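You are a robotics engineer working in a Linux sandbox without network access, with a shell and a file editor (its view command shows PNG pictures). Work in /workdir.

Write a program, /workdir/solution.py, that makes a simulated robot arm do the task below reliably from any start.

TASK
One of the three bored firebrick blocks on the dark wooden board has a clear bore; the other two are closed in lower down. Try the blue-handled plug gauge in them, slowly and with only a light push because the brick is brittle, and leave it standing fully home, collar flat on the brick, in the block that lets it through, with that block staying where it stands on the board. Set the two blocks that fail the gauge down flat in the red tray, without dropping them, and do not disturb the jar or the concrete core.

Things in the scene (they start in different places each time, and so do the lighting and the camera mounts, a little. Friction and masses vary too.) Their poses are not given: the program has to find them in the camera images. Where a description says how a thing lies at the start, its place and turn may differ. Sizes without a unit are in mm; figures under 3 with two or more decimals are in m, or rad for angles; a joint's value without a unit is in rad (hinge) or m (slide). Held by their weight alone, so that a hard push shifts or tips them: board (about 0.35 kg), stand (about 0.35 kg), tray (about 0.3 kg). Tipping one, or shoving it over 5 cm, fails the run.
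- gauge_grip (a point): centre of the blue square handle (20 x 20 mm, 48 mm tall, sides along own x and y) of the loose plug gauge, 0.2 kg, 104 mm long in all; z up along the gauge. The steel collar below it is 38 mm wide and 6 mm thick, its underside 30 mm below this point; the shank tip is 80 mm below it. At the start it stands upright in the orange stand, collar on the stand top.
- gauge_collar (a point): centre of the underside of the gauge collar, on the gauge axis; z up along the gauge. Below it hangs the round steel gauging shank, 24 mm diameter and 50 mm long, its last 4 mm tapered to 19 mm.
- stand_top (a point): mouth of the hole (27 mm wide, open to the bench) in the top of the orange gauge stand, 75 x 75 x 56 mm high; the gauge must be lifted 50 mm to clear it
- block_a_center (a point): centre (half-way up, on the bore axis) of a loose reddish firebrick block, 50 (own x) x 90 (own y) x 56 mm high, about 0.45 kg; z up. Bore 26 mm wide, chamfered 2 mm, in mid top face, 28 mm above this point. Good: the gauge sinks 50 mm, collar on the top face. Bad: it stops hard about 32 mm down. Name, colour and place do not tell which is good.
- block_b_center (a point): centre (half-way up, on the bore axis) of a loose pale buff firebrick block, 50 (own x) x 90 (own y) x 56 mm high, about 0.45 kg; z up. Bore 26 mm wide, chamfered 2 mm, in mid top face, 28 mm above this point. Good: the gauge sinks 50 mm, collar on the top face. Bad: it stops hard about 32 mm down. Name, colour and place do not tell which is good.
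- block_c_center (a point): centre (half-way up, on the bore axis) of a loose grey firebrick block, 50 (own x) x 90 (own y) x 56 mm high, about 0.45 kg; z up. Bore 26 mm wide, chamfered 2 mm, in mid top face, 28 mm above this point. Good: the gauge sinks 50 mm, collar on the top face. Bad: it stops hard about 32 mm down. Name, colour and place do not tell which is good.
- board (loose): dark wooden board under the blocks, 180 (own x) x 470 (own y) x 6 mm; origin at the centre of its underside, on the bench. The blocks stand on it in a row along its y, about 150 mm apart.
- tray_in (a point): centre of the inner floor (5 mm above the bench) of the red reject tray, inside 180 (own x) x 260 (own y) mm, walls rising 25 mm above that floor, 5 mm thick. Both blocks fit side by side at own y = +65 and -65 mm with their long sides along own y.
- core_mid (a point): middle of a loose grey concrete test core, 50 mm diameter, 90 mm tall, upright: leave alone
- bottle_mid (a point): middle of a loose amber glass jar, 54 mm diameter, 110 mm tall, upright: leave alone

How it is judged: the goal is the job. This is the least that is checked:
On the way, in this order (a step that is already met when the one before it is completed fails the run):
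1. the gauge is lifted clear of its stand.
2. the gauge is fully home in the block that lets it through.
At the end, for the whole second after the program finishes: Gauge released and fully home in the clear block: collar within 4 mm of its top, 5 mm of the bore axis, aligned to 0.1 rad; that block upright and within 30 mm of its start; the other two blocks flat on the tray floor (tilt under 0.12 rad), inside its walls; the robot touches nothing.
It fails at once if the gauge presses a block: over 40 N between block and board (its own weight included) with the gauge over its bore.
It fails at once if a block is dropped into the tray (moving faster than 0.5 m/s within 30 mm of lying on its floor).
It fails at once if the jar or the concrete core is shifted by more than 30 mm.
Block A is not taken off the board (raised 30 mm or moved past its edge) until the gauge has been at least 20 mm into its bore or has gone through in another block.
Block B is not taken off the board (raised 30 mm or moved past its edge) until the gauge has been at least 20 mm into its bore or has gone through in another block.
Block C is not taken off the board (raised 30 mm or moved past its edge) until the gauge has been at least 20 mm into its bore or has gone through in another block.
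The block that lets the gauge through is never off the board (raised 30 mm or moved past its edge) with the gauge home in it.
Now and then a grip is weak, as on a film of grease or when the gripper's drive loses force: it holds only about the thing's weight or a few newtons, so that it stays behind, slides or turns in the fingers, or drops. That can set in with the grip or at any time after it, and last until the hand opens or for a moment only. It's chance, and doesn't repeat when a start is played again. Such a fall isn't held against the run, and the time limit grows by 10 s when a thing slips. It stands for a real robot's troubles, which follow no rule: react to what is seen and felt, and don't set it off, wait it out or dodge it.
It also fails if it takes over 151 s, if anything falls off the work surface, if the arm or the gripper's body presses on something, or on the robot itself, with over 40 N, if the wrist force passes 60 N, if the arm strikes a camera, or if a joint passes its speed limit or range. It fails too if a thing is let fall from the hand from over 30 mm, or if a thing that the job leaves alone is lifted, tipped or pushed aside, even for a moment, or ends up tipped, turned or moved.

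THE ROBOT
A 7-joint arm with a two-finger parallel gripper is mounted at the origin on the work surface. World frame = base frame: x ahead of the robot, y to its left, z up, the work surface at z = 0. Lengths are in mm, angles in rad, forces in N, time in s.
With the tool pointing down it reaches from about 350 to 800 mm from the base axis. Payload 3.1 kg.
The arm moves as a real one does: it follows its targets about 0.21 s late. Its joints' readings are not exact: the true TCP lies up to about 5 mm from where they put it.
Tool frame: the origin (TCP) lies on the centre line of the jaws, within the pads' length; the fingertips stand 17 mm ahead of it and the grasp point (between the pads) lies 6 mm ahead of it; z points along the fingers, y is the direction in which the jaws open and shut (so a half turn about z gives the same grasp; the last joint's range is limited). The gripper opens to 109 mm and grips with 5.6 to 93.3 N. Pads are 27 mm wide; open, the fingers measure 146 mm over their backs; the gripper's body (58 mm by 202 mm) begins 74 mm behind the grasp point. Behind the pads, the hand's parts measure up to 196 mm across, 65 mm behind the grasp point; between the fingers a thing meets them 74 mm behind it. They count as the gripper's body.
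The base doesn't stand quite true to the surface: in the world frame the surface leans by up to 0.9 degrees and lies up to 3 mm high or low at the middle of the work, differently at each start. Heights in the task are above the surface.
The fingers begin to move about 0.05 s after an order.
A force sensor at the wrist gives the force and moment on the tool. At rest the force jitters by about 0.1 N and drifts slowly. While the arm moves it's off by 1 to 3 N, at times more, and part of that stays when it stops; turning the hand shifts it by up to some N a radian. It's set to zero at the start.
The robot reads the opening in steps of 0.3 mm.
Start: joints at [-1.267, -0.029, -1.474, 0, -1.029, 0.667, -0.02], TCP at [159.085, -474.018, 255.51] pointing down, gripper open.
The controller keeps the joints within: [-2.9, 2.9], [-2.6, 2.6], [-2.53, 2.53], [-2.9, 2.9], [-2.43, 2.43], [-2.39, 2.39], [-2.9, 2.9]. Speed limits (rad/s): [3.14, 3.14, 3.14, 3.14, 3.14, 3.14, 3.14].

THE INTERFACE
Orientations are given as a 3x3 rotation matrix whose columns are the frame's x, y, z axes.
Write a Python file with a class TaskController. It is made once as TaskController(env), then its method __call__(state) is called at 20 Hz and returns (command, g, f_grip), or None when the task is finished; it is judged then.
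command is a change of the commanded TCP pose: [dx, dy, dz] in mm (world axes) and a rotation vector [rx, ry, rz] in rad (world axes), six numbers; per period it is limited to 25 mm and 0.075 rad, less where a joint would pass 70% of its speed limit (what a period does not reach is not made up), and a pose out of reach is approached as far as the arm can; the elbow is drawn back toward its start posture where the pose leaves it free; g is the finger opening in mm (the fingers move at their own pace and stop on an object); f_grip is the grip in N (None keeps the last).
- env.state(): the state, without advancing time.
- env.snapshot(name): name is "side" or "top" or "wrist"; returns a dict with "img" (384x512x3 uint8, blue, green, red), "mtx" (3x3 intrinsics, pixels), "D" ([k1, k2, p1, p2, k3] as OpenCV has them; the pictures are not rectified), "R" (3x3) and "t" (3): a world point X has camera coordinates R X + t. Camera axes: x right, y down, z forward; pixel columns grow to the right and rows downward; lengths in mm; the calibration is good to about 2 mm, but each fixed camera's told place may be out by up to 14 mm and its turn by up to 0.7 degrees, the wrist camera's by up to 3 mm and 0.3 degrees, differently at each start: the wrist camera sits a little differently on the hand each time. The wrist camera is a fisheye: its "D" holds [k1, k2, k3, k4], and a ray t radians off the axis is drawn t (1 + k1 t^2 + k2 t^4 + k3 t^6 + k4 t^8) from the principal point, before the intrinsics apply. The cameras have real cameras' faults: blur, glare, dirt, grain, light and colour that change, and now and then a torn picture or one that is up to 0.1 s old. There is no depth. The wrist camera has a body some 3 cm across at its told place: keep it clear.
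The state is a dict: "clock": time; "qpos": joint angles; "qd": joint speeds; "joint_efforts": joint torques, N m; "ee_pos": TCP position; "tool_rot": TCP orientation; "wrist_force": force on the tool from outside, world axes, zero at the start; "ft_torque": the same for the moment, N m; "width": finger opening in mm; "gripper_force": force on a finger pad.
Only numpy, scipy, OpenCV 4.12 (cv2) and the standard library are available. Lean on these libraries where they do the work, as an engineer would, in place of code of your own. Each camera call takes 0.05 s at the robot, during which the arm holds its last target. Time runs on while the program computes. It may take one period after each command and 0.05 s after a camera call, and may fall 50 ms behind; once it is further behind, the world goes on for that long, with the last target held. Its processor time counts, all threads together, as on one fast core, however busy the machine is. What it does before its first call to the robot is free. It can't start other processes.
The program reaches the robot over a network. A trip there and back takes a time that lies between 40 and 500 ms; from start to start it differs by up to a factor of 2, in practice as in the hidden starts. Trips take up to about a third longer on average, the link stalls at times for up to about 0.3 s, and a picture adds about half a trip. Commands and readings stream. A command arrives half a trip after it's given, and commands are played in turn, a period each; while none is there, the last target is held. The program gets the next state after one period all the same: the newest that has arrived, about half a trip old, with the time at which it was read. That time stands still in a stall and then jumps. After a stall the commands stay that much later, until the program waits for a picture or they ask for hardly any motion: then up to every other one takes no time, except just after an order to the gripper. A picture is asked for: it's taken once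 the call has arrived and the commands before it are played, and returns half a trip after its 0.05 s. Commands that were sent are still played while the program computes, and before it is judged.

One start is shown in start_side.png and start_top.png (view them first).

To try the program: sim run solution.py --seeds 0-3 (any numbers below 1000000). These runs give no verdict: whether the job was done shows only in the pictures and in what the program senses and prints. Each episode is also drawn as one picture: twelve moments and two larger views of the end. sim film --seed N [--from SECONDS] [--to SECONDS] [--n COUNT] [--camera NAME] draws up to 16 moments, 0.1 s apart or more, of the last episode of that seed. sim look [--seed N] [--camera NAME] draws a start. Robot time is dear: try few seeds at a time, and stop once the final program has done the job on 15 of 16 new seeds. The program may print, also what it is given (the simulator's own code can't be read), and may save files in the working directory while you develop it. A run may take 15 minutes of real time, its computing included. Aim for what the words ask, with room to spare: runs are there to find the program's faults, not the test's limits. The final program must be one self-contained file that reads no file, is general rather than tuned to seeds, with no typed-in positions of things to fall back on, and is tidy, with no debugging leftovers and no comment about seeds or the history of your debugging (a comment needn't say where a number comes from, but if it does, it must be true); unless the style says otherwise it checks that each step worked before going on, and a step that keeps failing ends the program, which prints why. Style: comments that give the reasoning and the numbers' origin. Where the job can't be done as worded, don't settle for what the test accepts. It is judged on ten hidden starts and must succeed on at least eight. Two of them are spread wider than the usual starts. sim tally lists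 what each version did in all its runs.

View /workdir/start_side.png

View /workdir/start_top.png

```bash
cd /workdir; ls -la; sim --help; sim run --help; sim look --help; sim film --help; nproc; python3 -V
```

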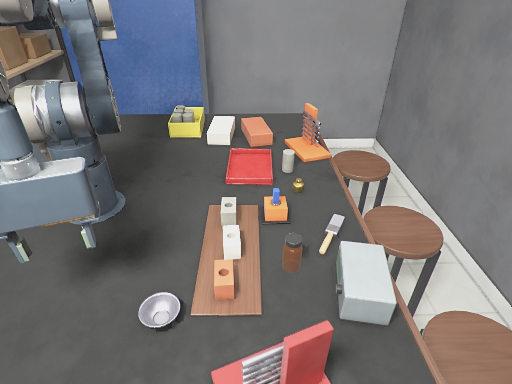

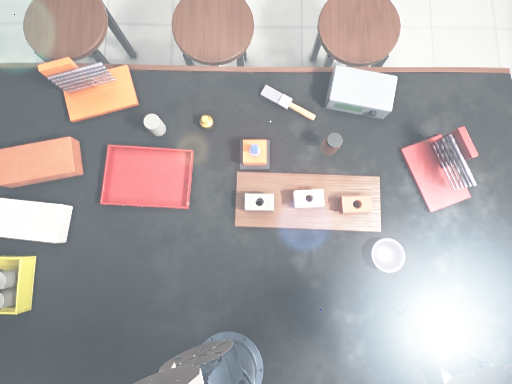

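```text
total 420
drwxr-xr-x  3 agent agent   4096 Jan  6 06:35 .
drwxr-xr-x 23 root  root    4096 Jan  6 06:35 ..
drwxr-xr-x  2 agent agent   4096 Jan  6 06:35 pics
-rw-r--r--  1 agent agent 243568 Jan  1  1970 start_side.png
-rw-r--r--  1 agent agent 170653 Jan  1  1970 start_top.png
usage: sim [-h] {run,look,film,tally} ...

positional arguments:
  {run,look,film,tally}

options:
  -h, --help            show this help message and exit
usage: sim run [-h] [--seeds SEEDS] [--film] program

positional arguments:
  program

options:
  -h, --help     show this help message and exit
  --seeds SEEDS
  --film
usage: sim look [-h] [--seed SEED] [--camera CAMERA]

options:
  -h, --help       show this help message and exit
  --seed SEED
  --camera CAMERA
usage: sim film [-h] [--seed SEED] [--from START] [--to STOP] [--n N]
                [--camera CAMERA]

options:
  -h, --help       show this help message and exit
  --seed SEED
  --from START
  --to STOP
  --n N
  --camera CAMERA
4
Python 3.13.15
```

```bash
cd /workdir; for s in 1 2 3 4 5 6; do sim look --seed $s --camera top; done; sim look --seed 1 --camera wrist; sim look --seed 1; ls pics; sim tally; python3 -c "import cv2,scipy,numpy;print(cv2.__version__,scipy.__version__,numpy.__version__)"; python3 -c "import matplotlib"
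```

```text
picture: /workdir/pics/look_1.png
picture: /workdir/pics/look_2.png
picture: /workdir/pics/look_3.png
picture: /workdir/pics/look_4.png
picture: /workdir/pics/look_5.png
picture: /workdir/pics/look_6.png
picture: /workdir/pics/look_7.png
picture: /workdir/pics/look_8.png
look_1.png
look_2.png
look_3.png
look_4.png
look_5.png
look_6.png
look_7.png
look_8.png
no runs yet
4.12.0 1.16.1 2.3.5
Traceback (most recent call last):
  File "<string>", line 1, in <module>
    import matplotlib
ModuleNotFoundError: No module named 'matplotlib'
```

```bash
cd /workdir; python3 -c "
import cv2,numpy as np
I=[cv2.imread(f'pics/look_{i}.png') for i in range(1,9)]
print([i.shape for i in I])
cv2.imwrite('m.png',np.vstack([np.hstack(I[0:3]),np.hstack(I[3:6])]))
"
```

View /workdir/m.png

View /workdir/pics/look_7.png

View /workdir/pics/look_8.png

```text
[(384, 512, 3), (384, 512, 3), (384, 512, 3), (384, 512, 3), (384, 512, 3), (384, 512, 3), (384, 512, 3), (384, 512, 3)]
```

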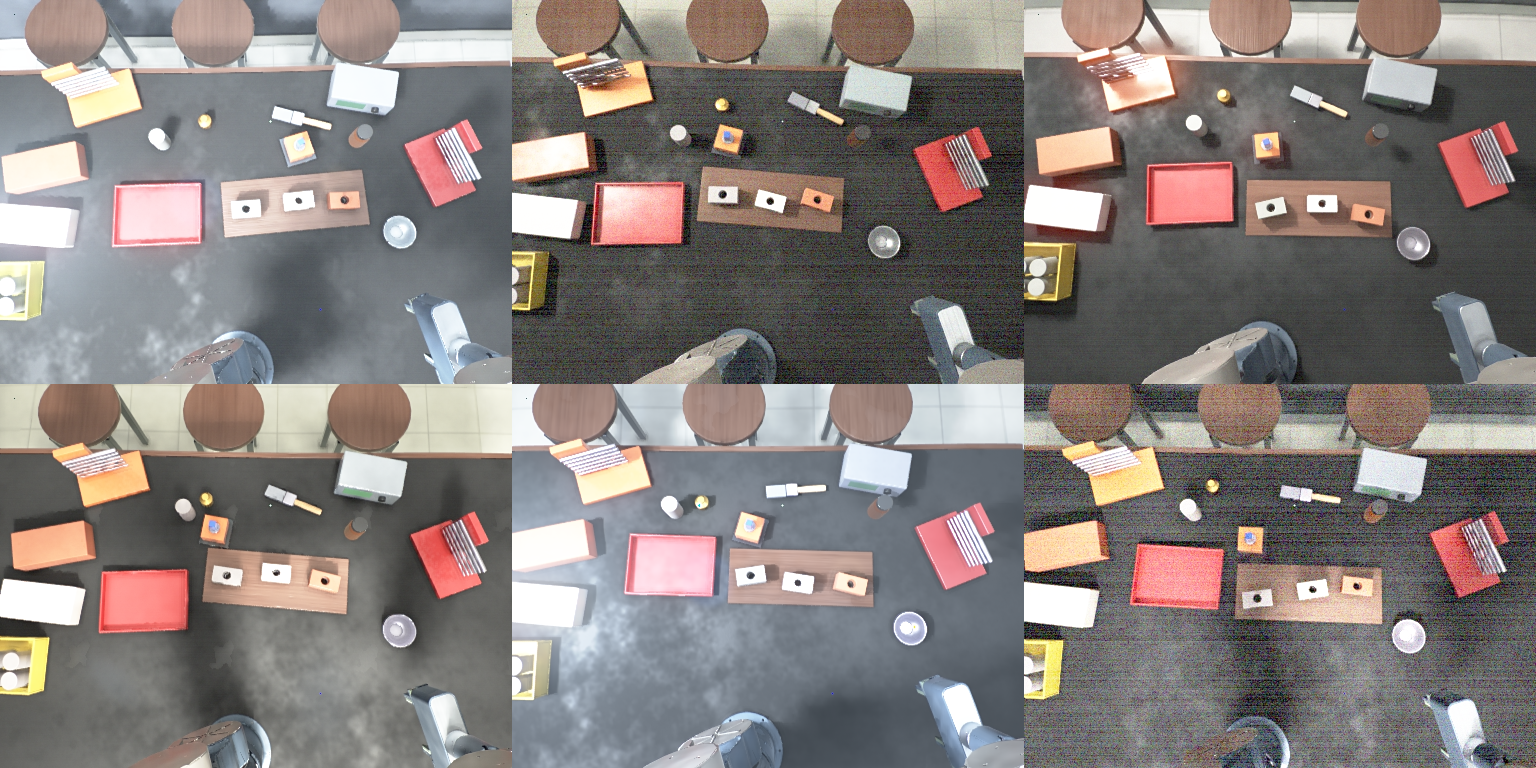

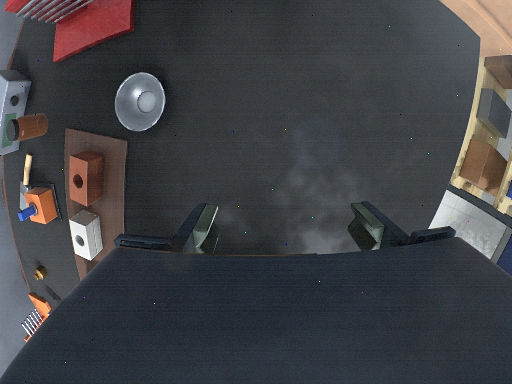

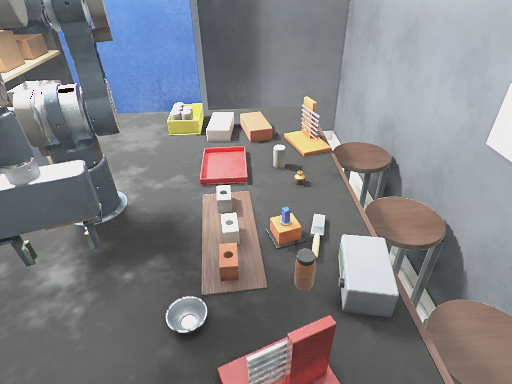

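```bash
cd /workdir; mkdir -p d; cat > probe.py <<'E'
import numpy as np, pickle
np.set_printoptions(precision=4,suppress=True)
class TaskController:
    def __init__(s,env):
        s.env=env; s.n=0
        print(env.state())
        o={}
        for c in ('top','side','wrist'):
            d=env.snapshot(c); o[c]=d
            print(c,{k:v for k,v in d.items() if k!='img'},'C',-d['R'].T@d['t'], env.state()['clock'])
        st=env.state(); o['st']=st
        d=o['wrist']; Rt=np.array(st['tool_rot'])
        print('cam in tool',Rt.T@(-d['R'].T@d['t']-st['ee_pos']),Rt.T@d['R'].T)
        pickle.dump(o,open('d/p0.pkl','wb'))
    def __call__(s,st):
        s.n+=1
        print(round(st['clock'],3),st['ee_pos'],st['wrist_force'],st['width'])
        if s.n>40: return None
        return [5 if s.n<=10 else 0,0,0,0,0,0],109 if s.n<5 else 40,20
E
sim run probe.py --seeds 1
```

```text
seed 1: ran (5.75 s)
  peaks (forces smoothed over 0.04 s; joint_speed as a share of its limit): {'wrist_N': 1.7, 'joint_speed': 0.05}
  printed:
    {'clock': 0.0, 'qpos': array([-1.2671, -0.022 , -1.4863,  0.0013, -1.0317,  0.6672, -0.02  ]), 'qd': array([-0.0026, -0.0056,  0.011 ,  0.0026,  0.0053,  0.001 ,  0.0018]), 'joint_efforts': array([  0.5553, -48.7189,  49.4305,  -2.483 ,   3.6937,  -0.0608,
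             0.0077]), 'ee_pos': array([ 157.5644, -467.3337,  245.7165]), 'tool_rot': array([[-0.3182,  0.948 , -0.0052],
           [ 0.9478,  0.3182,  0.021 ],
           [ 0.0216,  0.0017, -0.9998]]), 'wrist_force': array([0., 0., 0.]), 'ft_torque': array([ 0.0022, -0.005 ,  0.0015]), 'gripper_force': 0.0, 'width': 109.237}
    top {'mtx': array([[382.64,   0.  , 258.7 ],
           [  0.  , 382.64, 170.06],
           [  0.  ,   0.  ,   1.  ]]), 'D': array([ 0.16, -0.22,  0.  ,  0.  ,  0.  ]), 'R': array([[-0.0198, -0.9998, -0.0084],
           [-0.9878,  0.0208, -0.1544],
           [ 0.1545,  0.0052, -0.988 ]]), 't': array([ -45.5077,  586.4817, 1182.8698])} C [ 395.6768  -63.9075 1258.7964] 0.475
    side {'mtx': array([[330.88,   0.  , 255.5 ],
           [  0.  , 330.88, 191.5 ],
           [  0.  ,   0.  ,   1.  ]]), 'D': array([-0.,  0.,  0.,  0.,  0.]), 'R': array([[ 0.9977, -0.0564, -0.0386],
           [-0.0639, -0.5712, -0.8183],
           [ 0.0241,  0.8188, -0.5735]]), 't': array([-591.5007,   55.5618, 1230.7023])} C [  564.0294 -1009.3504   728.4715] 1.2583
    wrist {'mtx': array([[239.5616,   0.    , 258.94  ],
           [  0.    , 239.712 , 179.5864],
           [  0.    ,   0.    ,   1.    ]]), 'D': array([-0.0207, -0.0039,  0.0027, -0.0013]), 'R': array([[-0.9482, -0.3176, -0.0027],
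           [-0.3042,  0.9057,  0.2951],
           [-0.0913,  0.2806, -0.9555]]), 't': array([ 25.4065, 434.2486, 555.4677])} C [ 206.9269 -541.1172  402.66  ] 1.975
    cam in tool [ -82.3337   23.5762 -158.9436] [[ 0.0006  0.9618  0.2739]
     [-1.      0.0003  0.001 ]
     [ 0.0009 -0.2739  0.9618]]
    1.975 [ 157.5281 -467.1689  245.5322] [-0.0298  0.264  -0.1002] 109.237
    2.033 [ 157.5317 -467.1767  245.5421] [ 0.0187  0.358  -0.0595] 109.237
    2.083 [ 157.5326 -467.1796  245.5466] [ 0.0263  0.3908 -0.088 ] 109.237
    2.108 [ 157.5297 -467.1781  245.5437] [-0.0768  0.4356 -0.1697] 109.237
    2.158 [ 157.5295 -467.1723  245.536 ] [-0.0305  0.2685 -0.158 ] 109.237
    2.25 [ 157.53   -467.1777  245.5422] [ 0.0122  0.2968 -0.2172] 109.237
    2.3 [ 157.531  -467.1781  245.5423] [ 0.0786  0.3711 -0.1383] 109.237
    2.35 [ 157.5314 -467.1748  245.5386] [-0.0275  0.3149 -0.1302] 109.237
    2.375 [ 157.532  -467.173   245.5369] [-0.0137  0.3578 -0.1263] 109.237
    2.425 [ 157.5323 -467.1747  245.5374] [ 0.0414  0.2912 -0.2103] 109.237
    2.475 [ 157.5325 -467.1764  245.5411] [ 0.0234  0.2477 -0.1184] 109.237
    2.525 [ 157.5325 -467.175   245.5446] [-0.2474  0.4273 -0.0112] 109.237
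    2.6 [ 159.0684 -467.4606  246.4017] [-1.8343  1.661  -0.783 ] 108.924
    2.65 [ 162.4427 -469.0444  248.3879] [0.0429 0.8261 0.3318] 108.924
    2.7 [ 166.5302 -470.9149  250.6983] [-0.3611 -1.0837  1.102 ] 108.61100000000002
    2.75 [ 171.1249 -472.1346  252.4082] [-0.3629 -0.4025  1.7717] 103.29
    2.8 [ 175.7348 -472.6175  253.3161] [ 0.3556 -0.1863  1.3057] 95.152
    2.808 [ 176.4251 -472.6484  253.4047] [ 0.3753 -0.0461  0.9819] 93.587
    2.858 [ 180.0622 -472.6907  253.7515] [ 0.5503  0.6997 -0.7432] 83.884
    2.883 [ 181.8218 -472.7395  253.8803] [-0.8448  0.8767 -0.0115] 78.876
    2.933 [ 185.7735 -472.95    254.1682] [-0.9216  0.378   0.5545] 68.86
    3.05 [ 196.4604 -473.5909  254.8228] [-0.2962 -0.9827 -1.0343] 46.324000000000005
    3.1 [ 201.0501 -473.7116  254.9045] [ 0.866  -0.0953 -0.542 ] 42.255
    3.15 [ 204.3099 -473.6566  254.8276] [1.1921 0.4428 0.2424] 40.690000000000005
    3.2 [ 206.189  -473.5235  254.7632] [ 1.1149  0.2923 -1.0872] 40.377
    3.233 [ 207.0045 -473.4682  254.7929] [ 0.7123  0.5981 -0.9532] 40.064
    3.283 [ 207.7215 -473.5447  254.9528] [ 0.4698  0.5605 -0.5538] 40.064
    3.35 [ 208.0743 -473.8428  255.2757] [-0.4796 -0.0585 -0.3659] 40.064
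    3.4 [ 208.2558 -473.9974  255.4731] [-0.0151  0.1558 -0.0196] 40.064
    3.45 [ 208.3852 -474.0722  255.5809] [-0.158   0.4734 -0.0094] 40.064
    3.5 [ 208.4633 -474.0933  255.6113] [-0.1411  0.4596 -0.3111] 40.064
    3.55 [ 208.5432 -474.0912  255.5995] [ 0.002   0.5487 -0.3188] 40.064
    3.608 [ 208.6297 -474.0835  255.5737] [ 0.0165  0.5034 -0.4187] 40.064
    3.658 [ 208.7014 -474.0788  255.5547] [-0.0391  0.3861 -0.4985] 40.064
    3.692 [ 208.7485 -474.0723  255.5447] [-0.0974  0.3537 -0.409 ] 40.064
    3.742 [ 208.8083 -474.0669  255.5343] [ 0.1349  0.5094 -0.3846] 40.064
    3.8 [ 208.8682 -474.0607  255.5282] [ 0.1261  0.4929 -0.3775] 40.064
    3.85 [ 208.9116 -474.0547  255.5242] [ 0.0342  0.6229 -0.464 ] 40.064
    3.875 [ 208.9272 -474.0527  255.5231] [-0.0505  0.66   -0.5147] 40.064
    3.925 [ 208.953  -474.0468  255.5168] [-0.0914  0.4614 -0.4682] 40.064
    4.0 [ 208.9828 -474.0449  255.5155] [-0.0607  0.5804 -0.3896] 40.064
seed 1 drawn, picture: /workdir/pics/film_1_1.png
1 run
```

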